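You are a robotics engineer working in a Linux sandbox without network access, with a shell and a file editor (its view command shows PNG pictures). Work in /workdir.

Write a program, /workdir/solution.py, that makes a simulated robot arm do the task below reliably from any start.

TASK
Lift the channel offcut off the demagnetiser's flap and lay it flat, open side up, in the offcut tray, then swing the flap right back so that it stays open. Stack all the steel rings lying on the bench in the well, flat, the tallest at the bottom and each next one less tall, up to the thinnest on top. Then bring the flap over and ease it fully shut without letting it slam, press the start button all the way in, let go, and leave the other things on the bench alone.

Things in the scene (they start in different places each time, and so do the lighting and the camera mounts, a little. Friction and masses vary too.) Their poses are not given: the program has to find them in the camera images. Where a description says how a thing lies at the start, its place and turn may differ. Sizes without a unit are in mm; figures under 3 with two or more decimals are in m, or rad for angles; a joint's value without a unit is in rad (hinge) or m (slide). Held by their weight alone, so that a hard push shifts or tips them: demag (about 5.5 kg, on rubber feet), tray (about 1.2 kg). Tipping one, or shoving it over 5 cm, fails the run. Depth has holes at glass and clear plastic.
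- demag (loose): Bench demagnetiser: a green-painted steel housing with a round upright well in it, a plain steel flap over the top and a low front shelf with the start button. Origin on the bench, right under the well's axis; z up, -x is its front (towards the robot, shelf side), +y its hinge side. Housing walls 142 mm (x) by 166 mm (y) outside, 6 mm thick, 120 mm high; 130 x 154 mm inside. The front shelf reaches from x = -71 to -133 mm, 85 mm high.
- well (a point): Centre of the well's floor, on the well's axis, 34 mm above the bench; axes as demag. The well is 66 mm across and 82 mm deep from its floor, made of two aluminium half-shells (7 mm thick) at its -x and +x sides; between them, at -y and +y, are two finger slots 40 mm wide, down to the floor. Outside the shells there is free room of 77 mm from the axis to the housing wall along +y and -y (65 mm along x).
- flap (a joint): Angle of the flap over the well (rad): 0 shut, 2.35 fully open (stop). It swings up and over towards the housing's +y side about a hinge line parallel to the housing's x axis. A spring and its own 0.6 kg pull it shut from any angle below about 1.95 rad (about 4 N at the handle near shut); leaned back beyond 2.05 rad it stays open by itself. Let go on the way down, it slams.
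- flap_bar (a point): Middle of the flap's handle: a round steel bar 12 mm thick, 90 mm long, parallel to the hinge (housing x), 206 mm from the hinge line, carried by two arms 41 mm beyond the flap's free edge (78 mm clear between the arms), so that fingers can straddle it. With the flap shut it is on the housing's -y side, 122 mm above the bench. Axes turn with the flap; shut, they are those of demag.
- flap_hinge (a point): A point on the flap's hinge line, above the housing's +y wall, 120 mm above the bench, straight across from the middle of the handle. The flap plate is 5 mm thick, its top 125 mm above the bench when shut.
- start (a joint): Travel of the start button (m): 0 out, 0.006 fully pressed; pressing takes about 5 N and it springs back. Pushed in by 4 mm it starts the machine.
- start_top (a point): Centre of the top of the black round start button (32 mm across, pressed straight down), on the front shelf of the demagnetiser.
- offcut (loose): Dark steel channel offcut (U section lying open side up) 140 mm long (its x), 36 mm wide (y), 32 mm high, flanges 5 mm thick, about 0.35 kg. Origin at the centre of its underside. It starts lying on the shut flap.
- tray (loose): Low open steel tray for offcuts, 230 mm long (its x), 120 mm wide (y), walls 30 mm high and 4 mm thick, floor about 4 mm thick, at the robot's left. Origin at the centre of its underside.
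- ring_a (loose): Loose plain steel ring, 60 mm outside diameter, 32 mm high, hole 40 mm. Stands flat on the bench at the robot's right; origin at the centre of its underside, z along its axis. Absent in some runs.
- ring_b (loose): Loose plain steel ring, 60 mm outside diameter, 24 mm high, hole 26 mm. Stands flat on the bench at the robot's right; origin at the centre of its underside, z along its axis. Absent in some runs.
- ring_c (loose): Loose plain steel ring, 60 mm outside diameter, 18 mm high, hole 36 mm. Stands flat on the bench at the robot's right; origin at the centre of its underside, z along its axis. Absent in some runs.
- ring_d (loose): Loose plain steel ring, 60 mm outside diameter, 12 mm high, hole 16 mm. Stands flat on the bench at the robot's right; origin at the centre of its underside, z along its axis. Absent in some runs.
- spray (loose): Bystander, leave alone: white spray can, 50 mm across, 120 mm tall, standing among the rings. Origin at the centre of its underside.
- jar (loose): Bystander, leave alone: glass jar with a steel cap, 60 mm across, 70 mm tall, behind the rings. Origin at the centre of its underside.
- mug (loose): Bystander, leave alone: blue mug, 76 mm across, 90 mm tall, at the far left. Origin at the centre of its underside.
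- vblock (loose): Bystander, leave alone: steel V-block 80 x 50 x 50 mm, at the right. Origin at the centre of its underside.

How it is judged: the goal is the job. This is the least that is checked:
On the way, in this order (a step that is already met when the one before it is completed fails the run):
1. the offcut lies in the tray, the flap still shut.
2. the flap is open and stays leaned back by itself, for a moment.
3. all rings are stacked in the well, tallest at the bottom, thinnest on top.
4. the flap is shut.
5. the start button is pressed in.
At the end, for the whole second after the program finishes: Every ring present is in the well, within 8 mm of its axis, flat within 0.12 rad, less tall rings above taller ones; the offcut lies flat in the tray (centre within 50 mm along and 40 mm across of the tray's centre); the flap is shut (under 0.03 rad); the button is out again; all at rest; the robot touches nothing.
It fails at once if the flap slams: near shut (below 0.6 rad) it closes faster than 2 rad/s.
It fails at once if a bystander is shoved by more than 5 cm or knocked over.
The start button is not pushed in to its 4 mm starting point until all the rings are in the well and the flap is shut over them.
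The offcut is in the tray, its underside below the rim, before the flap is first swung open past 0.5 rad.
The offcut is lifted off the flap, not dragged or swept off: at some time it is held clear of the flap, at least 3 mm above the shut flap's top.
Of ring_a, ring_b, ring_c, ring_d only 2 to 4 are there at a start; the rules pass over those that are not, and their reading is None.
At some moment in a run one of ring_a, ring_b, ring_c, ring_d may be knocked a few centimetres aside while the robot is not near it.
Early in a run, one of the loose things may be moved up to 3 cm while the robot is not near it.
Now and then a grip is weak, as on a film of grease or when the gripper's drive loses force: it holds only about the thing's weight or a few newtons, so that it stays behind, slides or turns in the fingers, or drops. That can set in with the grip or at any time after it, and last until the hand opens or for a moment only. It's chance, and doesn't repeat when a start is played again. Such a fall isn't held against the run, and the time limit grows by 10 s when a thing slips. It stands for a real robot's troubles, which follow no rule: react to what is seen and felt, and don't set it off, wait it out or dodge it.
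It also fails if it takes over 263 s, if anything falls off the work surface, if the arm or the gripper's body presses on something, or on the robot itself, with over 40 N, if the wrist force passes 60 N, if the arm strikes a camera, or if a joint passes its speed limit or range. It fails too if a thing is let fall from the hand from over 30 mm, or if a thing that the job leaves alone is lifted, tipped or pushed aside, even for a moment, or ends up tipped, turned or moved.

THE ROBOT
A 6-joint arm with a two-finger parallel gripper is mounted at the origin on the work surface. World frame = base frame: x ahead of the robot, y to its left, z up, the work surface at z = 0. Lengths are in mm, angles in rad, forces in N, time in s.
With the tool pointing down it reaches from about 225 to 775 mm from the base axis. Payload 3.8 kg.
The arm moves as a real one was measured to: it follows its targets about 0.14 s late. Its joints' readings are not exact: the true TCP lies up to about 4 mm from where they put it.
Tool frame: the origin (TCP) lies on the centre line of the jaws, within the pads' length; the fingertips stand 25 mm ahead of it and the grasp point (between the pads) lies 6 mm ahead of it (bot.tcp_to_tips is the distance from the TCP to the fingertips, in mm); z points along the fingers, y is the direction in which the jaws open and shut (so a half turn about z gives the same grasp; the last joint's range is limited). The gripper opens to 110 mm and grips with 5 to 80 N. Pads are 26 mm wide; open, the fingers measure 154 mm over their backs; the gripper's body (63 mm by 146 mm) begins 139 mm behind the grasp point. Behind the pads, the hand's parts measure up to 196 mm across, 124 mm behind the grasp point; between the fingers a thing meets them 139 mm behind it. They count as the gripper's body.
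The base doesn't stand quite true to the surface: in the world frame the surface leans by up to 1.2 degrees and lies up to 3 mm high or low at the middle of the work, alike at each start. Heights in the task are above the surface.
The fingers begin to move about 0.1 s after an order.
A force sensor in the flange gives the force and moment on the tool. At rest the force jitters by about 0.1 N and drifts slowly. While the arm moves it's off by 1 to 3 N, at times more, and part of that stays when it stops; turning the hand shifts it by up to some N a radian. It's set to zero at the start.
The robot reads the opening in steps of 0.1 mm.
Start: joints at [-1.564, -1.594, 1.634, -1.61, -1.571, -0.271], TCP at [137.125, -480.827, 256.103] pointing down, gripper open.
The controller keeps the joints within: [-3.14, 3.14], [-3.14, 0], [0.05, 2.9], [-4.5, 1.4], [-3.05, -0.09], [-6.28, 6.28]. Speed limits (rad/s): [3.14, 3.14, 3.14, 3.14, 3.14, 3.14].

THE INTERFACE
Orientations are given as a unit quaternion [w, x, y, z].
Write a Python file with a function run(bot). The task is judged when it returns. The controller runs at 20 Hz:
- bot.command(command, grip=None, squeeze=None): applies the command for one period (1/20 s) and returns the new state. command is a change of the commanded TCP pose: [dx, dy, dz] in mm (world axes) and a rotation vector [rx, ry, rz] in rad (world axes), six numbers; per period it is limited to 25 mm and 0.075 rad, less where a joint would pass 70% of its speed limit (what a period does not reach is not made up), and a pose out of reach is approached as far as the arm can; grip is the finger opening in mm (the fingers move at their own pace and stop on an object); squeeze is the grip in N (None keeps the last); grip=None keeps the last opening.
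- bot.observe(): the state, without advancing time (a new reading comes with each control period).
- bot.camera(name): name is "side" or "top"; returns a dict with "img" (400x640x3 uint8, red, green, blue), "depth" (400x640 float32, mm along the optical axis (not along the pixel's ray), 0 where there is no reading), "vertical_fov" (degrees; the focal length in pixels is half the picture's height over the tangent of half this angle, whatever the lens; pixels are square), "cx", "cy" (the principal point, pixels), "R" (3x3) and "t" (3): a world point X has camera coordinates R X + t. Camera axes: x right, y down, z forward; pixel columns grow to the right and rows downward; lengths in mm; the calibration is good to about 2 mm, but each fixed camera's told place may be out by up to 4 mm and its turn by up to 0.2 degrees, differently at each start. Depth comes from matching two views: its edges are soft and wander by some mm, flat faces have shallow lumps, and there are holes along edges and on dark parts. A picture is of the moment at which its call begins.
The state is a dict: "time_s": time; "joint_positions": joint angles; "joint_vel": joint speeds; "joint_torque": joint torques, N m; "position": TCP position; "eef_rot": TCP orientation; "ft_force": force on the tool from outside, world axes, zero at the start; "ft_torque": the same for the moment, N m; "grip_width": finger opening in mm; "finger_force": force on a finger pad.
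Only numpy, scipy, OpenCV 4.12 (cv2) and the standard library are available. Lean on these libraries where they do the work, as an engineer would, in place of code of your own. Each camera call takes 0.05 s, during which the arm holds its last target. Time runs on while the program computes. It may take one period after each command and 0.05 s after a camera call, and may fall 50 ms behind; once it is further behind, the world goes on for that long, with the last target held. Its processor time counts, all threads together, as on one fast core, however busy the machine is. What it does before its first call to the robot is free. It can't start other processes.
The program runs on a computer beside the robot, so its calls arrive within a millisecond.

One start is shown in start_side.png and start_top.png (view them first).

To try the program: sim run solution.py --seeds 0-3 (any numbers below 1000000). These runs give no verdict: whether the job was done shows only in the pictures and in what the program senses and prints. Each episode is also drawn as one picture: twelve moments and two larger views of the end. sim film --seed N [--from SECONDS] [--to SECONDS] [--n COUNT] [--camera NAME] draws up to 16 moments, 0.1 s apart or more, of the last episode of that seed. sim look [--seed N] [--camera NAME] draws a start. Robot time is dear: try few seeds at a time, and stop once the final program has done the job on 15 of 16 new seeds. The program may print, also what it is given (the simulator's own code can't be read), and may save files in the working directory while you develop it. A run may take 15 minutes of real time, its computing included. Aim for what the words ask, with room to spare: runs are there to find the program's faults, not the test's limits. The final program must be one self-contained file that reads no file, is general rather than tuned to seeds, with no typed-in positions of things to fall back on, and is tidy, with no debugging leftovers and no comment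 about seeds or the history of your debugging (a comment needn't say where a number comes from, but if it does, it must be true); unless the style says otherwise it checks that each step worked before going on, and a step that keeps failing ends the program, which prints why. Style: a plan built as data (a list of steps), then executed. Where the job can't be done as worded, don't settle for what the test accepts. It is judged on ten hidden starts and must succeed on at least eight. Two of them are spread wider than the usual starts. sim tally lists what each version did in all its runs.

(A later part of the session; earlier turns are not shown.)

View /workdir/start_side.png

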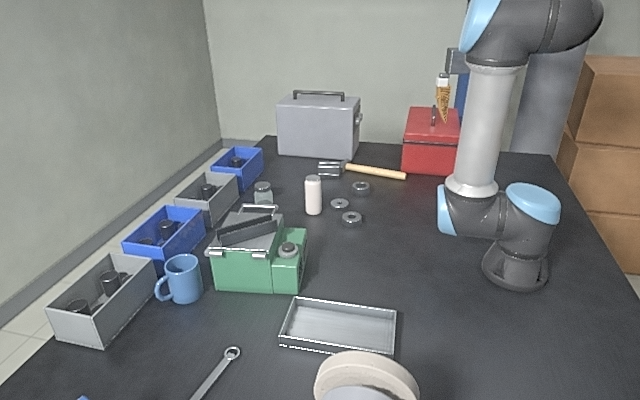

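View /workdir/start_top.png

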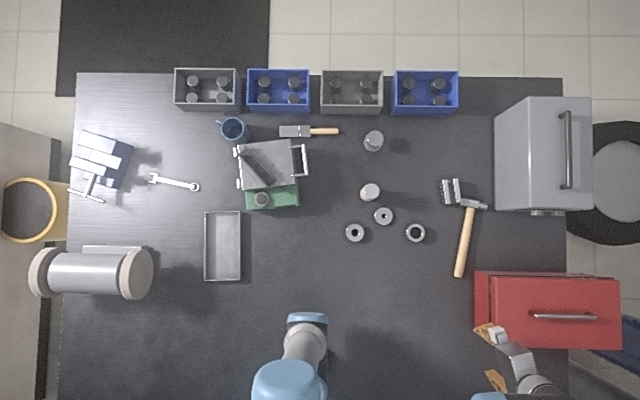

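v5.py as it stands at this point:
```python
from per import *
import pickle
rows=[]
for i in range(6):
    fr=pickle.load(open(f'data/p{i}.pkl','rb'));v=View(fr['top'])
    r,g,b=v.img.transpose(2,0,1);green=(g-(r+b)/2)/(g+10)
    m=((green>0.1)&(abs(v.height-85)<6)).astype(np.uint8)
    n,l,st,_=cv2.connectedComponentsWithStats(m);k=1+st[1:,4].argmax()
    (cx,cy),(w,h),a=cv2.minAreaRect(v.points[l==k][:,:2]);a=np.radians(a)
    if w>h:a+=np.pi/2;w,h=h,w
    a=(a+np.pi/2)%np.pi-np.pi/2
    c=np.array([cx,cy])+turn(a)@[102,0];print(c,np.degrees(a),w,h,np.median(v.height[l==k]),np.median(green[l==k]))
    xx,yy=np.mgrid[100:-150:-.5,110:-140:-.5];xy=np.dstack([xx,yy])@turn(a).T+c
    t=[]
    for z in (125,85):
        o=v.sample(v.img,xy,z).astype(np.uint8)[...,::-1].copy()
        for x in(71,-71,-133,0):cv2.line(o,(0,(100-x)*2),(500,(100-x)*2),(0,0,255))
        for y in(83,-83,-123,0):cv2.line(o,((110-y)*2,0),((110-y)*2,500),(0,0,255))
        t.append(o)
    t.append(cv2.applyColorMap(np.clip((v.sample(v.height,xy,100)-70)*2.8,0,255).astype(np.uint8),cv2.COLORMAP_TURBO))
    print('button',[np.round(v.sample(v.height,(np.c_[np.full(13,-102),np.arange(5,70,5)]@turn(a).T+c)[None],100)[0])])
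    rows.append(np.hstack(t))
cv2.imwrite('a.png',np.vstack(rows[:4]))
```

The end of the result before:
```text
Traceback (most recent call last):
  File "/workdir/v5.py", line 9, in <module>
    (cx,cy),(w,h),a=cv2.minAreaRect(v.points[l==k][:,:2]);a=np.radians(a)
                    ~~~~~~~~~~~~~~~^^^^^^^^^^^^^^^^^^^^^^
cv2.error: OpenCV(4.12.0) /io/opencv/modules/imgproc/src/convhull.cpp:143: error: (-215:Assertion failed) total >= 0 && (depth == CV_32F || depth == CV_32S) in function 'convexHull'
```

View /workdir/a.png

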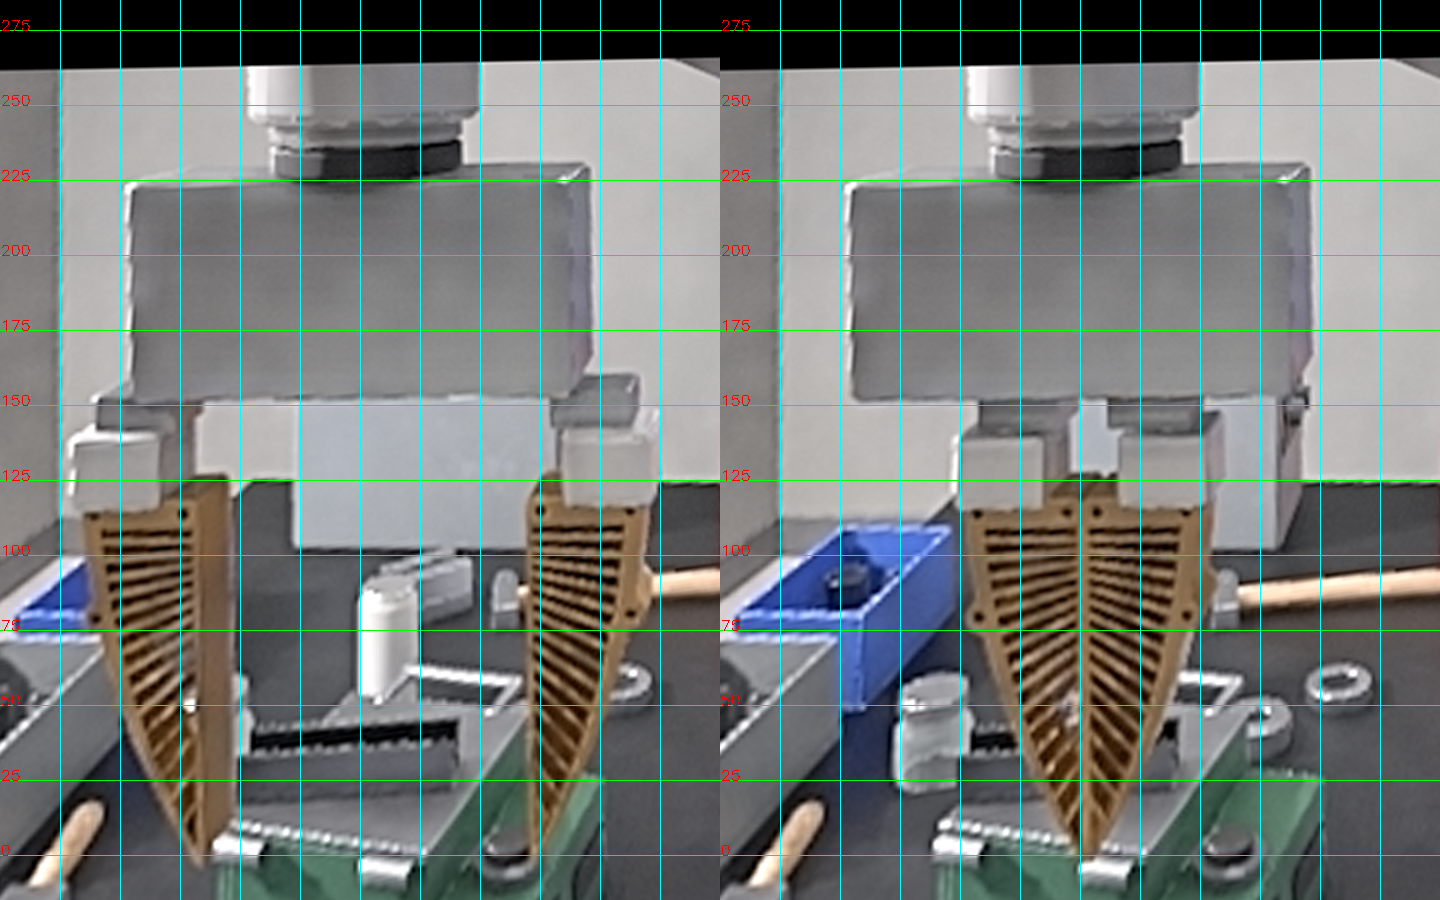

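```bash
cd /workdir; sed -i 's/v.points\[l==k\]\[:,:2\]/v.points[l==k][:,:2].copy()/' v5.py; python3 v5.py
```

View /workdir/a.png

```text
[547.50872517 162.19270349] 1.7674255371093788 51.41059112548828 93.18875122070312 84.9285 0.1263441
button [array([ 86.,  86.,  86.,  84.,  85.,  84.,  85.,  94.,  96., 101., 105.,
       106., 105.], dtype=float32)]
[631.8677979   65.04310504] 11.916931152343746 58.335906982421875 93.28150939941406 84.74812 0.13921373
button [array([ 84.,  83.,  84.,  83.,  83.,  84.,  90.,  97., 103., 107., 107.,
       108., 107.], dtype=float32)]
[503.35598269 107.58530935] -9.928627014160169 51.6595458984375 97.77388000488281 85.516266 0.13075665
button [array([ 86.,  86.,  86.,  87.,  86.,  87.,  93.,  98., 104., 108., 108.,
       109., 107.], dtype=float32)]
[532.1860193   -0.89018311] -11.485557556152363 52.7413444519043 96.6364517211914 84.956406 0.13604961
button [array([ 85.,  85.,  84.,  85.,  86.,  86.,  91.,  99., 105., 107., 107.,
       105., 105.], dtype=float32)]
[494.79692191 133.85585698] -4.4075393676757795 53.76175308227539 93.9288330078125 85.14538 0.14326237
button [array([ 86.,  86.,  85.,  84.,  84.,  85.,  84.,  90.,  97., 102., 106.,
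       106., 107.], dtype=float32)]
[647.21701588 149.16896289] 10.679386138916017 60.376956939697266 157.2686309814453 85.55113 0.1383203
button [array([ 91.,  97., 102., 106., 108., 108., 107., 106., 104.,  97.,  88.,
        86.,  85.], dtype=float32)]
```

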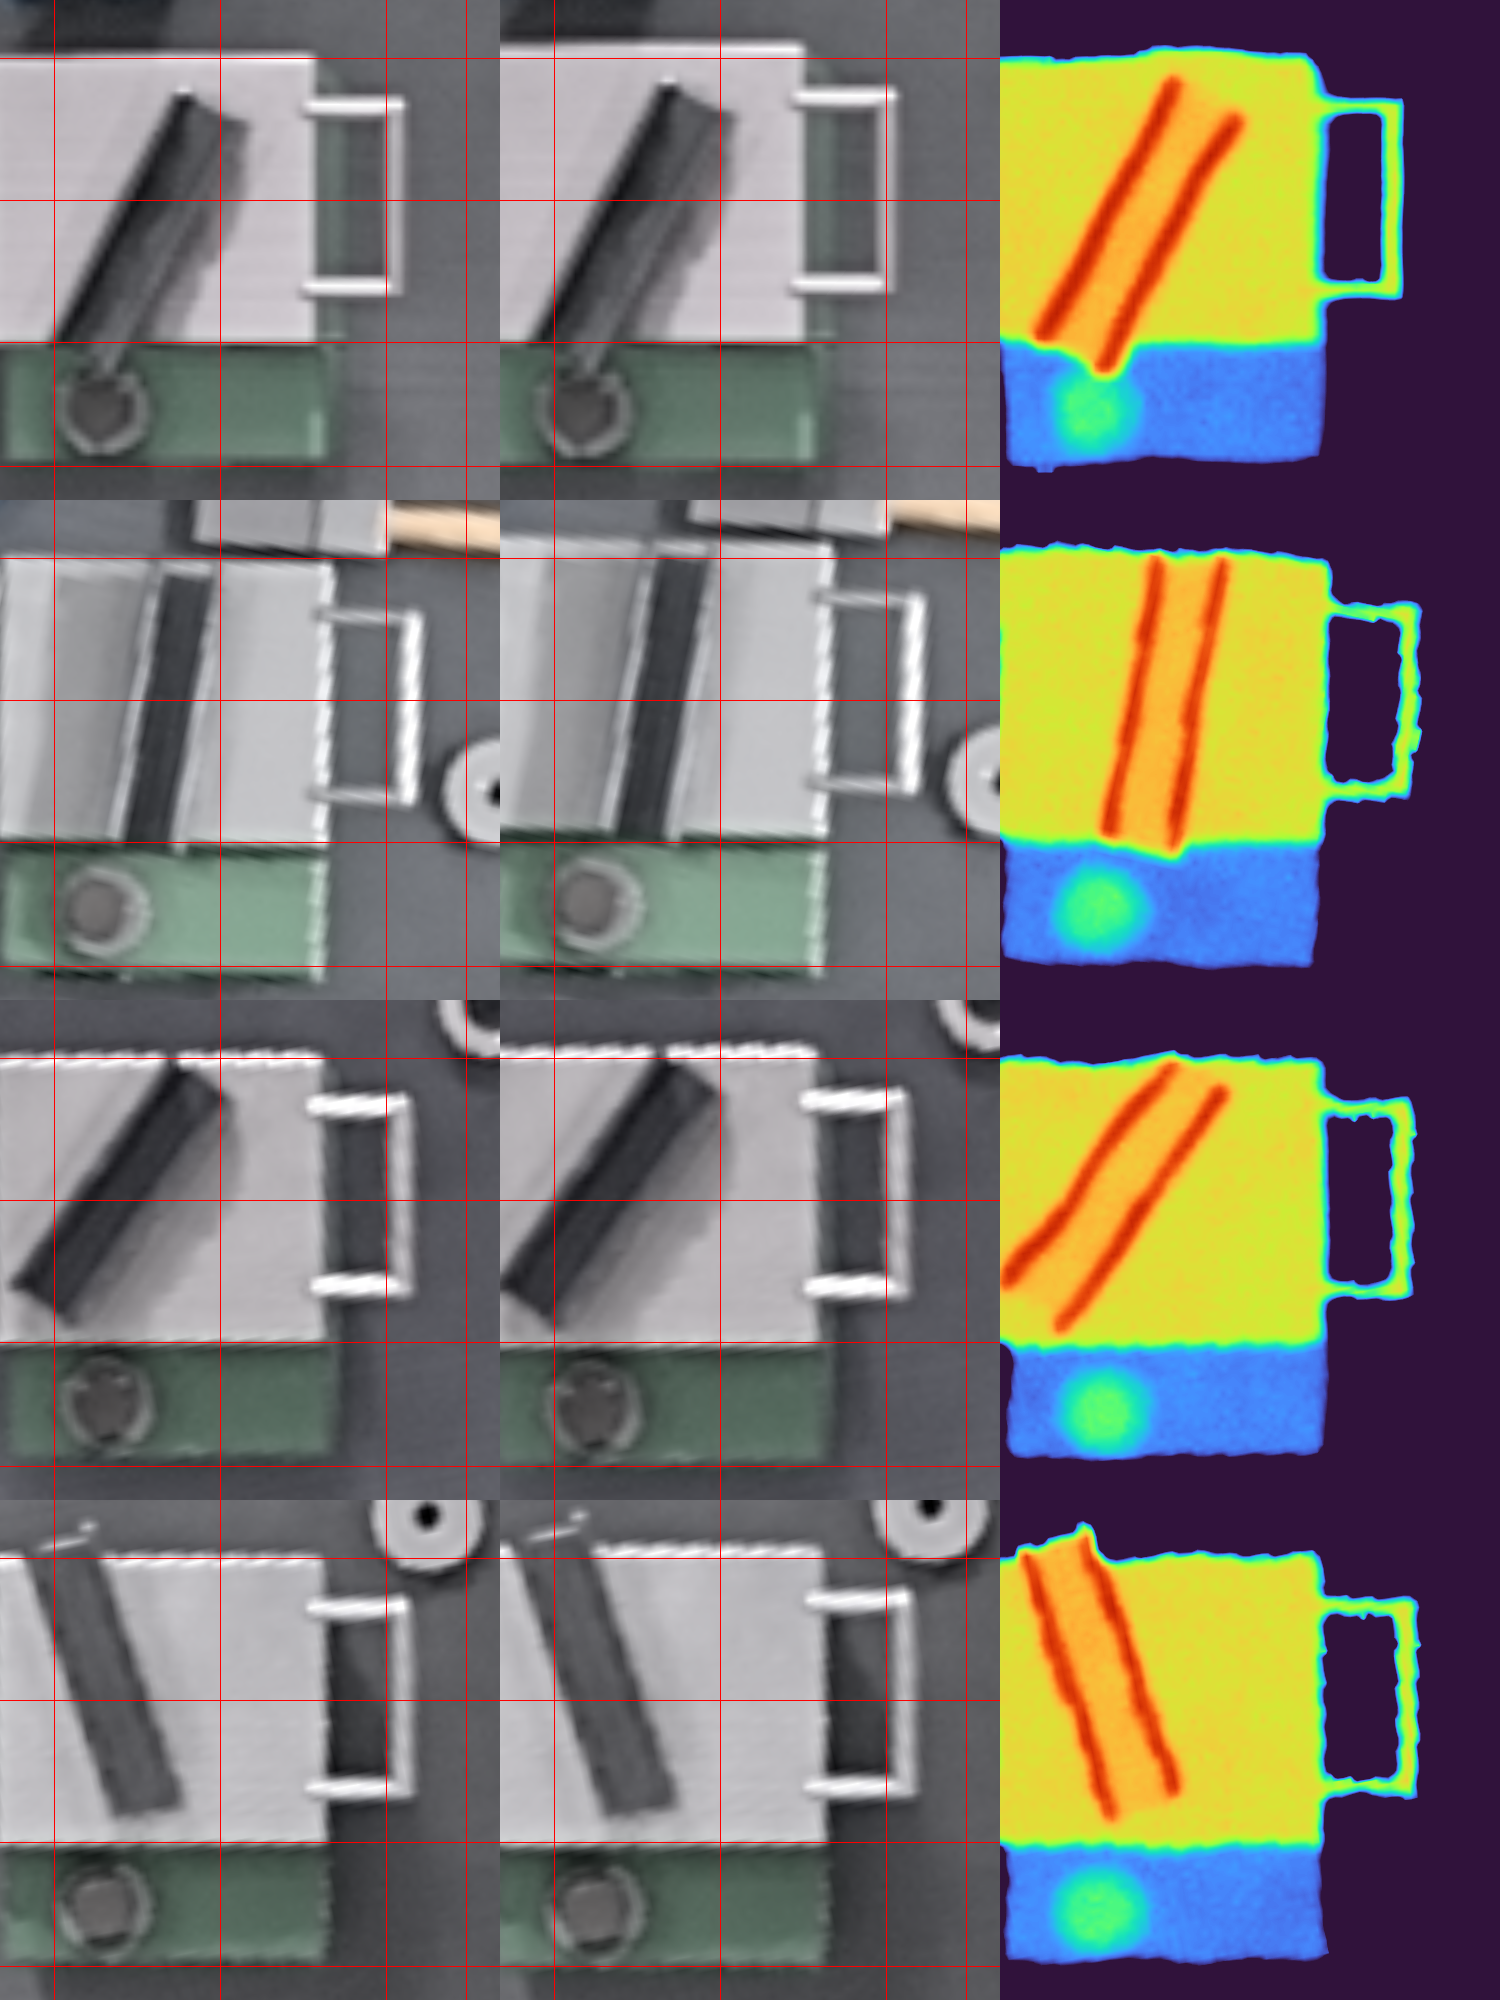

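```bash
cd /workdir; cat > part1.py <<'E'
"""Load and start the bench demagnetiser.

The job is a list of steps (make_plan), each an action and a check, carried out by execute.
Things are found in the top camera's pictures; where the camera is not exact enough, the
fingers feel for the surface. Lengths are in mm and angles in rad. Places are in the bench
frame: the world frame levelled so that the bench is at z = 0.
"""
from typing import Callable, NamedTuple

import cv2
import numpy as np
from scipy import ndimage, optimize
from scipy.spatial.transform import Rotation

PERIOD = 0.05
UP = np.array([0.0, 0.0, 1.0])

# The demagnetiser, in its own frame.
HOUSING_X, HOUSING_Y, HOUSING_TOP = 71, 83, 120
INSIDE_X, INSIDE_Y = 65, 77
SHELF_X, SHELF_TOP = -133, 85
WELL_FLOOR, WELL_TOP = 34, 116
HINGE_Y, FLAP_TOP, FLAP_STOP = 83, 125, 2.35
BAR_REACH, BAR_RISE, BAR_RADIUS = 206, 2, 6

OFFCUT_LENGTH, OFFCUT_WIDTH, OFFCUT_HEIGHT = 140, 36, 32
TRAY_LENGTH, TRAY_WIDTH, TRAY_RIM, TRAY_FLOOR = 230, 120, 30, 4
RING_RADIUS = 30


class Ring(NamedTuple):
    name: str
    height: float
    hole: float


RINGS = [Ring("ring_a", 32, 40), Ring("ring_b", 24, 26), Ring("ring_c", 18, 36), Ring("ring_d", 12, 16)]


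class Trouble(Exception):
    """A step did not work; the message says why."""


# ---------------------------------------------------------------- geometry

def turn(yaw):
    return np.array([[np.cos(yaw), -np.sin(yaw)], [np.sin(yaw), np.cos(yaw)]])


def half_turn_near(yaw, reference=0.0):
    """yaw, give or take half turns, as near as possible to the reference."""
    return reference + (yaw - reference + np.pi / 2) % np.pi - np.pi / 2


class Pose(NamedTuple):
    """Place and turn of a thing on the bench."""
    xy: np.ndarray
    yaw: float = 0.0

    def to_bench(self, local):
        return np.asarray(local, float) @ turn(self.yaw).T + self.xy

    def to_local(self, xy):
        return (xy - self.xy) @ turn(self.yaw)

    def point(self, x, y, z):
        return np.append(self.to_bench([x, y]), z)

    def vector(self, x, y, z=0.0):
        return np.append(turn(self.yaw) @ [x, y], z)


def grid(xs, ys):
    return np.stack(np.meshgrid(xs, ys, indexing="ij"), axis=-1).astype(float)


def in_box(xy, x0, x1, y0, y1):
    return (xy[..., 0] > x0) & (xy[..., 0] < x1) & (xy[..., 1] > y0) & (xy[..., 1] < y1)


def in_rectangle(xy, length, width):
    return in_box(xy, -length / 2, length / 2, -width / 2, width / 2)


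def flap_point(angle, along, rise):
    """(y, z) in the demagnetiser's frame of a point that swings with the flap."""
    c, s = np.cos(angle), np.sin(angle)
    return HINGE_Y - along * c + rise * s, HOUSING_TOP + along * s + rise * c


# ---------------------------------------------------------------- seeing

CELL = 2.0          # grid pitch of height maps
DEPTH_BLUR = 3.5    # softness of edges in the depth pictures


def fit_bench(points):
    """Rotation and origin of the bench frame, from points in the world frame."""
    points = points[(abs(points[:, 2]) < 30) & (np.hypot(points[:, 0], points[:, 1]) < 850)][::5]
    terms = np.c_[points[:, :2], np.ones(len(points))]
    keep = np.ones(len(points), bool)
    for tolerance in (10, 6, 4, 3, 3):
        plane = np.linalg.lstsq(terms[keep], points[keep, 2], rcond=None)[0]
        keep = abs(points[:, 2] - terms @ plane) < tolerance
    return Rotation.from_rotvec([plane[1], -plane[0], 0]), plane[2] * UP


class View:
    """The mean of a few pictures from one camera, with each pixel's place in the bench frame."""

    def __init__(self, shots, bench=None):
        shot = shots[0]
        self.colour = np.mean([s["img"] for s in shots], axis=0, dtype=np.float32)
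        depths = np.array([s["depth"] for s in shots])
        readings = (depths > 0).sum(axis=0)
        nearest = ndimage.distance_transform_edt(readings == 0, return_distances=False, return_indices=True)
        depth = (depths.sum(axis=0) / np.maximum(readings, 1))[tuple(nearest)]
        focal = depth.shape[0] / 2 / np.tan(np.radians(shot["vertical_fov"]) / 2)
        lens = np.array([[focal, 0, shot["cx"]], [0, focal, shot["cy"]], [0, 0, 1]])
        rows, columns = np.indices(depth.shape)
        pixels = np.dstack([columns * depth, rows * depth, depth])
        world = (pixels @ np.linalg.inv(lens).T - shot["t"]) @ shot["R"]
        self.bench = bench or fit_bench(world[readings > 0])
        level, origin = self.bench[0].as_matrix(), self.bench[1]
        self.points = (world - origin) @ level
        self.height = self.points[..., 2].astype(np.float32)
        self.projection = lens @ np.c_[shot["R"] @ level, shot["R"] @ origin + shot["t"]]

    def sample(self, image, xy, z):
        """What the image shows where the points (xy, z) would appear."""
        p = self.projection
        uvw = xy @ p[:, :2].T + np.multiply.outer(z, p[:, 2]) + p[:, 3]
        uv = (uvw[..., :2] / uvw[..., 2:]).astype(np.float32)
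        if uv.ndim == 2:
            return cv2.remap(image, uv[None], None, cv2.INTER_LINEAR)[0]
        return cv2.remap(image, uv, None, cv2.INTER_LINEAR)

    def match(self, shape, size, z, limits, centre, reach, yaws=(0.0,)):
        """The pose, within reach of centre, at which a shape best fits the heights; and the misfit.

        shape(xy) gives the heights of the thing and where they count, within size of its origin.
        The heights are looked up on the level z and compared between the two limits.
        """
        span, extent = (np.arange(-n, n + 1) * CELL for n in (int((reach + size) / CELL), int(size / CELL)))
        seen = np.clip(self.sample(self.height, grid(span, span) + centre, z), *limits) - np.float32(limits[0])
        fits = []
        for yaw in yaws:
            heights, counts = shape(grid(extent, extent) @ turn(yaw))
            heights = cv2.GaussianBlur(heights.astype(np.float32), None, DEPTH_BLUR / CELL)
            template = np.clip(heights, *limits) - np.float32(limits[0])
            errors = cv2.matchTemplate(seen, template, cv2.TM_SQDIFF, mask=counts.astype(np.uint8))
            error, _, (column, row), _ = cv2.minMaxLoc(errors)
            xy = centre + span[[row, column]] - extent[0]
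            fits.append((Pose(xy, yaw), np.sqrt(max(error, 0) / counts.sum())))
        return min(fits, key=lambda fit: fit[1])

    def snap(self, pose, edges, normals, turning=True):
        """Shift a pose a little so that the thing's edges lie on edges in the colour picture."""
        both_sides = np.r_[edges[:, :2] + 1.7 * normals, edges[:, :2] - 1.7 * normals]
        z = np.tile(edges[:, 2], 2)

        def moved(change):
            return Pose(pose.xy + change[:2], pose.yaw + (change[2] / 100 if turning else 0))

        def blandness(change):
            outer, inner = np.split(self.sample(self.colour, moved(change).to_bench(both_sides), z), 2)
            return -np.sqrt(np.linalg.norm(outer - inner, axis=1) + 5).mean()

        count = 3 if turning else 2
        start = min(np.pad(grid(range(-4, 5), range(-4, 5)).reshape(-1, 2), ((0, 0), (0, count - 2))), key=blandness)
        simplex = start + np.r_[np.zeros((1, count)), np.eye(count)]
        options = {"initial_simplex": simplex, "xatol": 0.1, "fatol": 0.01}
        return moved(optimize.minimize(blandness, start, method="Nelder-Mead", options=options).x)

    def obstacles(self, xy, reach=200):
        """Points that stand up from the bench near xy, the robot left out."""
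        robot = ndimage.binary_dilation(self.height > 285, iterations=4)
        points = self.points[(self.height > 7) & ~robot]
        return points[np.linalg.norm(points[:, :2] - xy, axis=1) < reach]


def straight_edges(lines):
    """Points and normals along level lines (x0, y0, x1, y1, z)."""
    points, normals = [], []
    for x0, y0, x1, y1, z in lines:
        length = np.hypot(x1 - x0, y1 - y0)
        points.append(np.linspace([x0, y0, z], [x1, y1, z], int(length / 3)))
        normals.append(np.tile([(y1 - y0) / length, (x0 - x1) / length], (len(points[-1]), 1)))
    return np.vstack(points), np.vstack(normals)


def demag_shape(xy):
    housing = in_rectangle(xy, 2 * HOUSING_X, 2 * HOUSING_Y)
    shelf = in_box(xy, SHELF_X, -HOUSING_X, -HOUSING_Y, HOUSING_Y)
    surround = in_box(xy, SHELF_X - 15, HOUSING_X + 15, -HOUSING_Y - 15, HOUSING_Y + 15)
    changes_with_flap = in_box(xy, -INSIDE_X, INSIDE_X, -INSIDE_Y, 200) | in_box(xy, -85, 85, INSIDE_Y, 200)
    return housing * HOUSING_TOP + shelf * SHELF_TOP, surround & ~changes_with_flap


def find_demag(view, last=None):
    if last:
        pose, _ = view.match(demag_shape, 180, 100, (40, 110), last.xy, 40, last.yaw + np.arange(-0.2, 0.21, 0.05))
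    else:
        red, green, blue = np.moveaxis(view.colour, 2, 0)
        shelf = (green > 1.06 * np.maximum(red, blue)) & (abs(view.height - SHELF_TOP) < 6)
        shelf = ndimage.binary_opening(shelf, iterations=2)
        if not shelf.any():
            raise Trouble("the demagnetiser is not to be seen")
        centre = np.median(view.points[shelf][:, :2], axis=0)
        pose, _ = view.match(demag_shape, 180, 100, (40, 110), centre, 130, np.arange(-1.2, 1.21, 0.08))
    pose, misfit = view.match(demag_shape, 180, 100, (40, 110), pose.xy, 10, pose.yaw + np.arange(-0.05, 0.051, 0.0125))
    if misfit > 22:
        raise Trouble("nothing in view has the demagnetiser's shape")
    x, y = HOUSING_X, HOUSING_Y
    outline = [(x, -y, x, y, 122), (-x, -y, -x, y, 122), (-x, -y, x, -y, 122),
               (SHELF_X, -y, SHELF_X, y, SHELF_TOP), (SHELF_X, -y, -x, -y, SHELF_TOP), (SHELF_X, y, -x, y, SHELF_TOP)]
    return view.snap(pose, *straight_edges(outline))


def find_flap_angle(view, demag):
    plate = grid(np.arange(-50, 51, 10), np.arange(70, 151, 10)).reshape(-1, 2)

    def misfit(angle):
        y, z = flap_point(angle, plate[:, 1], FLAP_TOP - HOUSING_TOP if angle < np.pi / 2 else 0)
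        return np.median(abs(view.sample(view.height, demag.to_bench(np.c_[plate[:, 0], y]), z) - z))

    return min(np.arange(0, FLAP_STOP + 0.1, 0.01), key=misfit)


def find_button(view, demag):
    """Centre of the button's top, in the demagnetiser's frame."""
    spots = grid(np.arange(SHELF_X + 8, -HOUSING_X - 9), np.arange(-HOUSING_Y + 8, HOUSING_Y - 7))
    heights = view.sample(view.height, demag.to_bench(spots), SHELF_TOP + 15)
    raised = ndimage.binary_opening(heights > SHELF_TOP + 10, iterations=5)
    if not raised.any():
        raise Trouble("the start button is not to be seen")
    centre = spots[raised].mean(axis=0)
    return np.append(centre, np.median(heights[np.linalg.norm(spots - centre, axis=-1) < 9]))


def tray_shape(xy):
    outside = in_rectangle(xy, TRAY_LENGTH, TRAY_WIDTH)
    inside = in_rectangle(xy, TRAY_LENGTH - 10, TRAY_WIDTH - 10)
    return np.where(inside, TRAY_FLOOR, outside * TRAY_RIM), in_rectangle(xy, TRAY_LENGTH + 8, TRAY_WIDTH + 8)


def find_tray(view):
    robots_left = np.array([450.0, 350.0])
    pose, _ = view.match(tray_shape, 136, 22, (0, 14), robots_left, 280, np.arange(-1.6, 1.6, 0.1))
    pose, misfit = view.match(tray_shape, 136, 22, (0, 14), pose.xy, 10, pose.yaw + np.arange(-0.08, 0.081, 0.02))
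    if misfit > 4.5:
        raise Trouble("the tray is not to be seen")
    return pose


def find_offcut(view, base, centre, reach):
    """The offcut lying open side up on the level base, or None."""
    def shape(xy):
        outside = in_rectangle(xy, OFFCUT_LENGTH, OFFCUT_WIDTH)
        groove = in_rectangle(xy, OFFCUT_LENGTH, OFFCUT_WIDTH - 11)
        return base + np.where(groove, 5, outside * OFFCUT_HEIGHT), in_rectangle(xy, OFFCUT_LENGTH + 20, OFFCUT_WIDTH + 20)

    z, limits = base + 25, (base, base + 20)
    pose, _ = view.match(shape, 86, z, limits, centre, reach, np.arange(-1.6, 1.6, 0.1))
    pose, misfit = view.match(shape, 86, z, limits, pose.xy, 8, pose.yaw + np.arange(-0.08, 0.081, 0.02))
    print("offcut misfit", base, misfit)
    return pose if misfit < 6 else None


def ring_shape(ring, base):
    def shape(xy):
        radius = np.linalg.norm(xy, axis=-1)
        return base + ring.height * ((radius < RING_RADIUS) & (radius > ring.hole / 2)), radius < RING_RADIUS + 8
    return shape
E
cat > v6.py <<'E'
from part1 import *
import pickle,time
np.set_printoptions(precision=1,suppress=True,linewidth=200)
rows=[]
for i in range(6):
    fr=pickle.load(open(f'data/p{i}.pkl','rb'));t=time.process_time();v=View(fr['top']);T=[time.process_time()-t]
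    t=time.process_time();d=find_demag(v);T.append(time.process_time()-t)
    t=time.process_time();d2=find_demag(View(fr['top'][:3],v.bench),d);T.append(time.process_time()-t)
    t=time.process_time();tr=find_tray(v);T.append(time.process_time()-t)
    t=time.process_time();o=find_offcut(v,125,d.xy,70);T.append(time.process_time()-t)
    print(i,d,d2,tr,o,find_flap_angle(v,d),find_button(v,d),np.array(T)*1000)
    print('  tray in demag',d.to_local(tr.xy), v.match(tray_shape, 136, 22, (0, 14), tr.xy, 10,[tr.yaw])[1],v.match(demag_shape, 180, 100, (40, 110), d.xy, 10,[d.yaw]))
    for r in RINGS:
        p,m=v.match(ring_shape(r,0),40,r.height,(0,45),np.array([500.,-200]),330)
        rad=np.arange(0,44,3.);a=np.linspace(0,2*np.pi,40)
        xy=p.xy+rad[:,None,None]*np.stack([np.cos(a),np.sin(a)],-1)
        print('  ',r.name,p.xy,round(m,2),v.sample(v.height,xy,r.height).mean(1))
    xy=d.to_bench(grid(np.arange(100,-150,-.5),np.arange(110,-140,-.5)))
    o=v.sample(v.colour,xy,122).astype(np.uint8)[...,::-1].copy()
    for x in(71,-71,0):cv2.line(o,(0,(100-x)*2),(500,(100-x)*2),(0,0,255))
    for y in(83,-83,-123,0):cv2.line(o,((110-y)*2,0),((110-y)*2,500),(0,0,255))
    rows.append(o)
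cv2.imwrite('a.png',np.vstack([np.hstack(rows[:3]),np.hstack(rows[3:])]))
E
python3 v6.py
```

View /workdir/a.png

```text
offcut misfit 125 3.3663794565568783
0 Pose(xy=array([547.7, 198.1]), yaw=np.float64(0.031194521081357715)) Pose(xy=array([547.7, 198.1]), yaw=np.float64(0.03095252206690037)) Pose(xy=array([554., 414.]), yaw=np.float64(1.3461454173580023e-15)) Pose(xy=array([531.7, 192.1]), yaw=np.float64(-0.4599999999999991)) 0.0 [-103.6   27.1  105.8] [244.1 544.6 210.3 485.2 132.8]
  tray in demag [ 13.  215.6] 2.1267558963479396 (Pose(xy=array([549.7, 190.1]), yaw=np.float64(0.031194521081357715)), np.float64(13.379739918790923))
   ring_a [ 642. -278.] 3.78 [ 0.7  0.7  0.5  0.8  2.3  6.3 15.1 24.3 28.6 26.1 17.3  7.4  1.8  0.  -0.3]
   ring_b [ 516. -390.] 6.3 [-1.6 -1.  -0.4 -0.1  0.9  4.5 10.4 15.6 17.2 15.2  9.9  4.3  1.4  0.6  0.6]
   ring_c [ 516. -392.] 1.96 [-1.7 -1.  -0.5 -0.1  0.8  4.3 10.1 15.5 17.3 15.5 10.3  4.5  1.5  0.6  0.6]
   ring_d [ 516. -394.] 5.31 [-1.7 -1.  -0.6 -0.2  0.8  4.2  9.9 15.4 17.4 15.7 10.6  4.7  1.6  0.6  0.6]
offcut misfit 125 2.1993668962667967
1 Pose(xy=array([626.4,  92.4]), yaw=np.float64(0.18240609667461152)) Pose(xy=array([626.4,  92.4]), yaw=np.float64(0.18240609667461144)) Pose(xy=array([510., 450.]), yaw=np.float64(0.02000000000000135)) Pose(xy=array([618.4,  86.4]), yaw=np.float64(0.02000000000000135)) 0.0 [-105.4   29.9  106.9] [125.7 375.1 168.2 517.4 130.7]
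  tray in demag [-49.6 372.8] 2.229145368012912 (Pose(xy=array([630.4,  92.4]), yaw=np.float64(0.18240609667461152)), np.float64(13.772208097339975))
   ring_a [ 416. -112.] 2.83 [-1.2  0.   0.2  0.1  0.1  3.  11.  21.8 27.4 23.6 13.5  4.8  1.2  0.4  0.3]
   ring_b [ 416. -114.] 6.73 [ 0.3 -0.2  0.2  0.2  0.1  2.8 10.7 21.4 27.3 24.1 14.3  5.2  1.3  0.4  0.3]
   ring_c [632. -86.] 4.95 [ 3.8  4.1  7.2 10.5 12.8 13.1 13.3 13.3 12.4  9.8  5.7  2.4  0.7  0.1 -0.1]
   ring_d [634. -86.] 1.81 [ 3.7  4.4  7.1 10.6 12.8 13.1 13.3 13.3 12.4  9.8  6.   2.7  0.9  0.2 -0. ]
offcut misfit 125 2.961187986515052
2 Pose(xy=array([509.9, 138.8]), yaw=np.float64(-0.16170469326459316)) Pose(xy=array([509.8, 138.6]), yaw=np.float64(-0.1621709712489438)) Pose(xy=array([542., 326.]), yaw=np.float64(-0.07999999999999874)) Pose(xy=array([513.9, 150.8]), yaw=np.float64(-0.7999999999999994)) 0.0 [-106.    27.1  108.6] [105.5 539.7 248.8 669.  138. ]
  tray in demag [  1.6 189.9] 2.0570782261280525 (Pose(xy=array([509.9, 134.8]), yaw=np.float64(-0.16170469326459316)), np.float64(9.88234461732744))
   ring_a [ 330. -370.] 5.71 [ 0.9  0.5  0.8  0.6  1.8  6.2 15.  23.9 28.7 28.  21.7 12.6  4.9  1.  -0.2]
   ring_b [ 430. -210.] 2.19 [-0.4 -0.   1.5  5.1 12.3 19.6 22.9 23.8 23.  19.  11.9  4.8  1.7  0.7  0.6]
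   ring_c [590. -48.] 1.69 [-2.3 -1.2 -0.7 -0.5  1.   5.4 11.1 15.6 16.2 12.9  7.2  2.3  0.7  0.5  0.6]
   ring_d [590. -48.] 4.36 [-2.2 -1.2 -0.6 -0.6  0.9  5.1 11.  15.6 16.4 13.3  7.4  2.6  0.7  0.5  0.5]
offcut misfit 125 2.864096280146761
3 Pose(xy=array([538.4,  28.7]), yaw=np.float64(-0.1928167900430803)) Pose(xy=array([538.4,  28.7]), yaw=np.float64(-0.19345642263762441)) Pose(xy=array([476., 380.]), yaw=np.float64(-0.09999999999999874)) Pose(xy=array([550.4,  50.7]), yaw=np.float64(0.12000000000000144)) 0.0 [-105.3   30.7  106.9] [ 75.3 398.8 181.9 514.3 149.6]
  tray in demag [-128.6  332.8] 2.0045010369189615 (Pose(xy=array([540.4,  26.7]), yaw=np.float64(-0.1928167900430803)), np.float64(14.17598207838231))
   ring_a [ 414. -284.] 5.51 [ 0.5  0.8  1.2  1.2  2.3  5.  11.1 16.  17.1 14.3  8.5  3.2  0.7  0.1 -0. ]
   ring_b [ 480. -216.] 2.63 [-0.7 -0.9  0.7  5.  13.9 20.8 23.3 23.7 21.7 16.1  8.5  2.8  0.7  0.5  0.3]
   ring_c [ 414. -288.] 1.81 [ 0.4  1.1  1.1  1.2  1.9  4.7 10.7 16.  17.4 14.8  9.2  3.6  0.9  0.1  0.1]
   ring_d [ 616. -130.] 1.33 [-0.2  0.8  3.3  7.1  9.8 11.3 11.6 11.7 11.3  9.2  5.3  1.8  0.2 -0.3 -0.2]
offcut misfit 125 2.7834002899806523
4 Pose(xy=array([498.8, 167.5]), yaw=np.float64(-0.08643725708733323)) Pose(xy=array([498.8, 167.4]), yaw=np.float64(-0.08449010514726814)) Pose(xy=array([514., 344.]), yaw=np.float64(-0.059999999999998735)) Pose(xy=array([480.8, 159.5]), yaw=np.float64(-0.7399999999999993)) 0.01 [-102.3   28.5  106.8] [ 78.  477.3 228.2 559.4 134.9]
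  tray in demag [ -0.1 177.2] 2.183615230766204 (Pose(xy=array([500.8, 163.5]), yaw=np.float64(-0.08643725708733323)), np.float64(10.588482910710312))
   ring_a [ 656. -128.] 4.22 [ 1.  -1.4 -1.1 -0.5  1.   5.1 13.5 23.2 28.1 25.7 17.6  7.9  2.6  0.5  0. ]
   ring_b [ 618. -298.] 2.12 [-0.4 -0.3  0.5  4.1 10.5 17.4 21.6 22.8 22.5 19.6 12.9  5.3  0.8 -0.5 -0.8]
   ring_c [ 472. -234.] 1.79 [-2.4 -2.2 -1.6 -1.  -0.   2.8  8.8 14.1 15.9 14.   8.9  3.3  0.4 -0.3 -0.3]
   ring_d [496. -58.] 1.09 [ 0.5  1.8  4.1  7.6 10.5 11.7 12.1 11.8 11.1  8.8  4.6  1.3  0.1 -0.  -0.2]
offcut misfit 125 2.263402922845511
5 Pose(xy=array([647.6, 150.7]), yaw=np.float64(0.18741018714330593)) Pose(xy=array([647.6, 150.7]), yaw=np.float64(0.18741018714330587)) Pose(xy=array([398., 440.]), yaw=np.float64(-0.09999999999999874)) Pose(xy=array([639.6, 146.7]), yaw=np.float64(1.3000000000000025)) 0.0 [-105.3   28.2  107.7] [ 63.6 384.4 186.9 465.2 132. ]
  tray in demag [-191.3  330.7] 1.9925245919248968 (Pose(xy=array([651.6, 146.7]), yaw=np.float64(0.18741018714330593)), np.float64(15.382308641254253))
   ring_a [ 464. -144.] 6.19 [-0.3 -0.3 -0.4 -0.4  0.3  3.6  9.4 14.6 15.7 12.8  7.   2.2  0.2 -0.4 -0.5]
   ring_b [ 576. -388.] 3.12 [ 0.7  1.8  3.4  8.9 16.9 21.9 23.7 23.8 22.2 17.8 10.7  4.4  1.4  0.5  0.5]
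   ring_c [ 464. -146.] 1.58 [-0.2 -0.4 -0.3 -0.5  0.1  3.4  9.  14.3 15.7 13.   7.6  2.8  0.2 -0.3 -0.5]
   ring_d [ 668. -166.] 1.41 [ 0.2  1.2  4.   7.8 10.4 11.3 11.3 10.9 10.2  8.   4.4  1.6  0.2 -0.1 -0.1]
```

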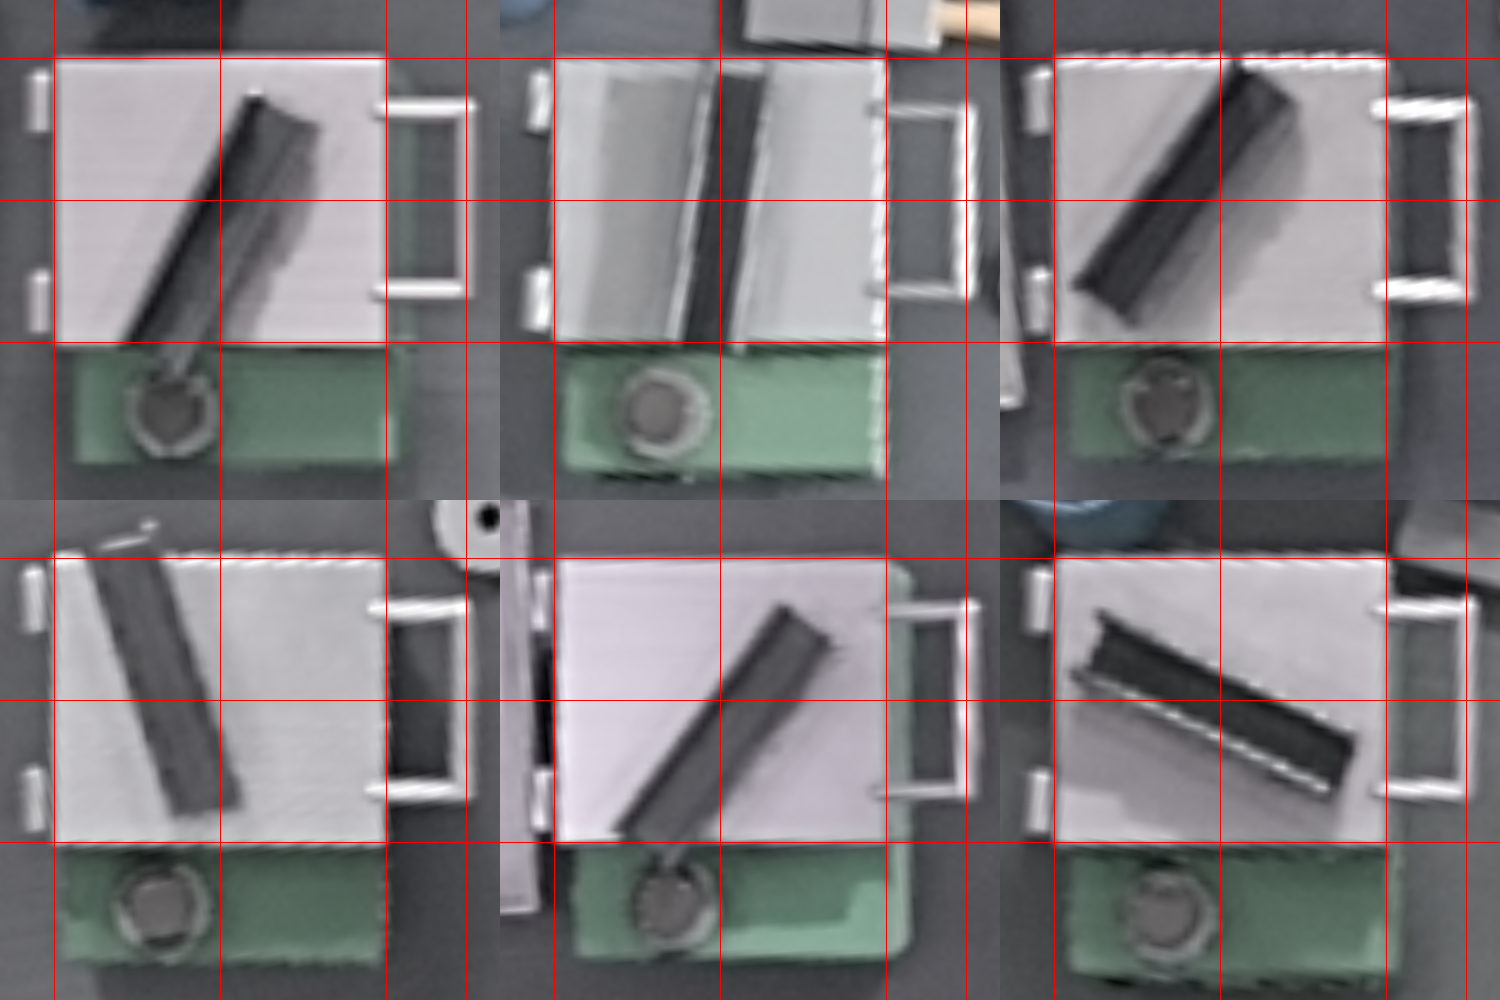

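```bash
cd /workdir; python3 - <<'E'
s=open('part1.py').read()
a=s.index('    def match(self');b=s.index('    def snap(')
s=s[:a]+'''    def misfits(self, shapes, size, z, limits, centre, reach):
        """For each shape, how badly it fits the heights at each place near centre; and those places.

        shape(xy) gives the heights of a thing and where they count, within size of its origin.
        The heights are looked up on the level z and compared between the two limits.
        """
        spread, extent = int(reach / CELL), int(size / CELL)
        seen = self.sample(self.height, square(spread + extent) + centre, z)
        seen = np.clip(seen, *limits) - np.float32(limits[0])
        maps = []
        for shape in shapes:
            heights, counts = shape(square(extent))
            heights = cv2.GaussianBlur(heights.astype(np.float32), None, DEPTH_BLUR / CELL)
            template = np.clip(heights, *limits) - np.float32(limits[0])
            errors = cv2.matchTemplate(seen, template, cv2.TM_SQDIFF, mask=counts.astype(np.uint8))
            maps.append(np.sqrt(np.maximum(errors, 0) / counts.sum()))
        return np.array(maps), square(spread) + centre

    def match(self, shape, size, z, limits, centre, reach, yaws):
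        """The pose at which a shape best fits the heights, and its misfit there."""
        turned = [lambda xy, yaw=yaw: shape(xy @ turn(yaw)) for yaw in yaws]
        maps, places = self.misfits(turned, size, z, limits, centre, reach)
        best = np.unravel_index(maps.argmin(), maps.shape)
        return Pose(places[best[1:]], yaws[best[0]]), maps[best]

'''+s[b:]
s=s.replace('''def fit_bench''','''def square(cells):
    """A grid reaching this many cells to each side of the origin."""
    span = np.arange(-cells, cells + 1) * CELL
    return grid(span, span)


def fit_bench''')
s=s.replace('180, 100, (40, 110)','180, 95, (65, 105)').replace('if misfit > 22','print("demag misfit", misfit)\n    if misfit > 13').replace('HINGE_Y, FLAP_TOP, FLAP_STOP = 83','HINGE_Y, FLAP_TOP, FLAP_STOP = 82').replace('DEPTH_BLUR = 3.5','DEPTH_BLUR = 4.0')
s=s[:s.index('def ring_shape')]+'''def find_rings(view, base, centre, reach):
    """Where each ring that lies flat on the level base is, by ring."""
    def shape_of(ring):
        def shape(xy):
            radius = np.linalg.norm(xy, axis=-1)
            return base + ring.height * ((radius < RING_RADIUS) & (radius > ring.hole / 2)), radius < RING_RADIUS + 6
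        return shape

    maps, places = view.misfits(map(shape_of, RINGS), 40, base + 20, (base, base + 45), centre, reach)
    best_nearby = ndimage.minimum_filter(maps.min(axis=0), size=15)
    angles = np.linspace(0, 2 * np.pi, 48, endpoint=False)
    normals = np.c_[np.cos(angles), np.sin(angles)]
    found = {}
    for ring, misfit in zip(RINGS, maps):
        misfit = np.where(misfit <= best_nearby, misfit, np.inf)
        best = np.unravel_index(misfit.argmin(), misfit.shape)
        print("ring misfit", ring.name, places[best], np.sort(misfit.ravel())[:3], 1 + 0.18 * ring.height)
        if misfit[best] < 1 + 0.18 * ring.height:
            rims = np.r_[RING_RADIUS * normals, ring.hole / 2 * normals]
            edges = np.c_[rims, np.full(len(rims), base + ring.height)]
            found[ring] = view.snap(Pose(places[best]), edges, np.r_[normals, normals], turning=False).xy
    return found
'''
open('part1.py','w').write(s)
s=open('v6.py').read()
a=s.index('    for r in RINGS');b=s.index('    xy=d.to_bench')
s=s[:a]+"    t=time.process_time();print(find_rings(v,0,np.array([480.,0]),600),time.process_time()-t)\n"+s[b:]
s=s.replace('180, 100, (40, 110)','180, 95, (65, 105)')
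open('v6.py','w').write(s)
E
python3 v6.py
```

```text
demag misfit 9.200662291488124
demag misfit 9.227757493009529
offcut misfit 125 3.4045957764010653
0 Pose(xy=array([547.7, 198.1]), yaw=np.float64(0.030754201372608703)) Pose(xy=array([547.7, 198.1]), yaw=np.float64(0.03054447884657861)) Pose(xy=array([554., 414.]), yaw=np.float64(1.3461454173580023e-15)) Pose(xy=array([531.7, 192.1]), yaw=np.float64(-0.4599999999999991)) 0.0 [-103.6   27.   105.8] [201.1 482.1 265.  692.8 180.7]
  tray in demag [ 12.9 215.6] 2.0544039571143164 (Pose(xy=array([549.7, 192.1]), yaw=np.float64(0.030754201372608703)), np.float64(9.196648053952245))
ring misfit ring_a [ 644. -280.] [4.1 inf inf] 6.76
ring misfit ring_b [664. 278.] [17.5 19.3 21.5] 5.32
ring misfit ring_c [ 516. -392.] [2.1 inf inf] 4.24
ring misfit ring_d [488. 406.] [4.9 5.1 5.1] 3.16
{Ring(name='ring_a', height=32, hole=40): array([ 644. , -277.2]), Ring(name='ring_c', height=18, hole=36): array([ 515.4, -393.3])} 0.36484416200000025
demag misfit 9.26656560468465
demag misfit 9.249577313486236
offcut misfit 125 2.4250977400867106
1 Pose(xy=array([626.5,  92.6]), yaw=np.float64(0.1830963630567519)) Pose(xy=array([626.5,  92.5]), yaw=np.float64(0.1827386900681266)) Pose(xy=array([510., 450.]), yaw=np.float64(0.02000000000000135)) Pose(xy=array([618.5,  86.6]), yaw=np.float64(0.02000000000000135)) 0.0 [-105.5   30.   106.9] [131.3 581.1 241.4 698.6 173.8]
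  tray in demag [-49.5 372.7] 2.1467171957394053 (Pose(xy=array([632.5,  92.6]), yaw=np.float64(0.1830963630567519)), np.float64(9.167386423896815))
ring misfit ring_a [ 416. -114.] [ 3.2 23.2  inf] 6.76
ring misfit ring_b [ 570. -498.] [11.  20.6 21.8] 5.32
ring misfit ring_c [912. 372.] [10.4 17.  17. ] 4.24
ring misfit ring_d [632. -86.] [1.8 5.3 5.3] 3.16
{Ring(name='ring_a', height=32, hole=40): array([ 417., -112.]), Ring(name='ring_d', height=12, hole=16): array([632.9, -85.6])} 0.31169521799999966
demag misfit 7.3339384254061
demag misfit 7.371357978554367
offcut misfit 125 3.042048261954823
2 Pose(xy=array([509.9, 138.8]), yaw=np.float64(-0.16170469326459316)) Pose(xy=array([509.8, 138.6]), yaw=np.float64(-0.1621709712489438)) Pose(xy=array([542., 326.]), yaw=np.float64(-0.07999999999999874)) Pose(xy=array([513.9, 150.8]), yaw=np.float64(-0.7999999999999994)) 0.0 [-106.    27.1  108.6] [ 99.1 497.2 221.  622.3 186.8]
  tray in demag [  1.6 189.9] 2.010936904444041 (Pose(xy=array([509.9, 134.8]), yaw=np.float64(-0.16170469326459316)), np.float64(7.262664465058814))
ring misfit ring_a [ 328. -374.] [ 6.2 16.5  inf] 6.76
ring misfit ring_b [ 430. -212.] [ 2.2 20.3 20.6] 5.32
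ring misfit ring_c [588. -48.] [ 1.8 17.  17. ] 4.24
ring misfit ring_d [486. 320.] [5.  5.  5.7] 3.16
{Ring(name='ring_a', height=32, hole=40): array([ 329.1, -371. ]), Ring(name='ring_b', height=24, hole=26): array([ 431.5, -209.2]), Ring(name='ring_c', height=18, hole=36): array([589.3, -46.3])} 0.34550306400000075
demag misfit 9.679157043617897
demag misfit 9.80950658989211
offcut misfit 125 2.9266140207306965
3 Pose(xy=array([538.4,  28.7]), yaw=np.float64(-0.1928167900430803)) Pose(xy=array([538.4,  28.5]), yaw=np.float64(-0.19156138877957068)) Pose(xy=array([476., 380.]), yaw=np.float64(-0.09999999999999874)) Pose(xy=array([550.4,  50.7]), yaw=np.float64(0.12000000000000144)) 0.0 [-105.3   30.7  106.9] [ 67.5 550.9 194.  584.2 181.5]
  tray in demag [-128.6  332.8] 1.9467869503338444 (Pose(xy=array([540.4,  26.7]), yaw=np.float64(-0.1928167900430803)), np.float64(9.750530723505522))
ring misfit ring_a [718. 230.] [19.3 23.7  inf] 6.76
ring misfit ring_b [ 480. -218.] [ 2.8 21.2 21.8] 5.32
ring misfit ring_c [ 414. -288.] [2.2 6.  inf] 4.24
ring misfit ring_d [ 616. -130.] [1.3 5.2 5.3] 3.16
{Ring(name='ring_b', height=24, hole=26): array([ 478.7, -215.2]), Ring(name='ring_c', height=18, hole=36): array([ 413.9, -286.9]), Ring(name='ring_d', height=12, hole=16): array([ 616.6, -127.9])} 0.3153457979999992
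demag misfit 7.662002368231923
demag misfit 7.705818784910902
offcut misfit 125 2.923288984462669
4 Pose(xy=array([498.9, 167.5]), yaw=np.float64(-0.08496268755276613)) Pose(xy=array([498.9, 167.5]), yaw=np.float64(-0.0849626875527662)) Pose(xy=array([514., 344.]), yaw=np.float64(-0.059999999999998735)) Pose(xy=array([480.9, 159.5]), yaw=np.float64(-0.7399999999999993)) 0.0 [-102.3   28.5  106.8] [ 71.4 452.3 201.7 582.6 174. ]
  tray in demag [  0.1 177.2] 2.1198659301673866 (Pose(xy=array([500.9, 163.5]), yaw=np.float64(-0.08496268755276613)), np.float64(7.608274541115954))
ring misfit ring_a [ 658. -130.] [ 4.6 20.8  inf] 6.76
ring misfit ring_b [ 618. -300.] [ 2.1 21.3 21.5] 5.32
ring misfit ring_c [ 472. -234.] [1.9 6.3 inf] 4.24
ring misfit ring_d [496. -56.] [1.3 4.6 5.1] 3.16
{Ring(name='ring_a', height=32, hole=40): array([ 659.1, -128.4]), Ring(name='ring_b', height=24, hole=26): array([ 620. , -297.9]), Ring(name='ring_c', height=18, hole=36): array([ 472.6, -232.5]), Ring(name='ring_d', height=12, hole=16): array([496.4, -56.9])} 0.37774541799999994
demag misfit 9.873010308696903
demag misfit 9.936741784023324
offcut misfit 125 2.472469950934446
5 Pose(xy=array([647.5, 150.7]), yaw=np.float64(0.18752755162184118)) Pose(xy=array([647.6, 150.7]), yaw=np.float64(0.18745531805457452)) Pose(xy=array([398., 440.]), yaw=np.float64(-0.09999999999999874)) Pose(xy=array([639.5, 146.7]), yaw=np.float64(1.3000000000000025)) 0.0 [-105.3   28.2  107.7] [ 70.4 570.8 266.6 564.4 146.7]
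  tray in demag [-191.2  330.8] 1.9003265299599088 (Pose(xy=array([653.5, 148.7]), yaw=np.float64(0.18752755162184118)), np.float64(9.94685494331389))
ring misfit ring_a [-120. -600.] [inf inf inf] 6.76
ring misfit ring_b [ 576. -390.] [ 3.1 10.6 20.4] 5.32
ring misfit ring_c [ 464. -146.] [ 1.8 15.2 15.2] 4.24
ring misfit ring_d [ 666. -166.] [1.4 4.7 4.9] 3.16
{Ring(name='ring_b', height=24, hole=26): array([ 576.5, -388.8]), Ring(name='ring_c', height=18, hole=36): array([ 465.7, -143.1]), Ring(name='ring_d', height=12, hole=16): array([ 668.2, -165.7])} 0.33945386100000086
```

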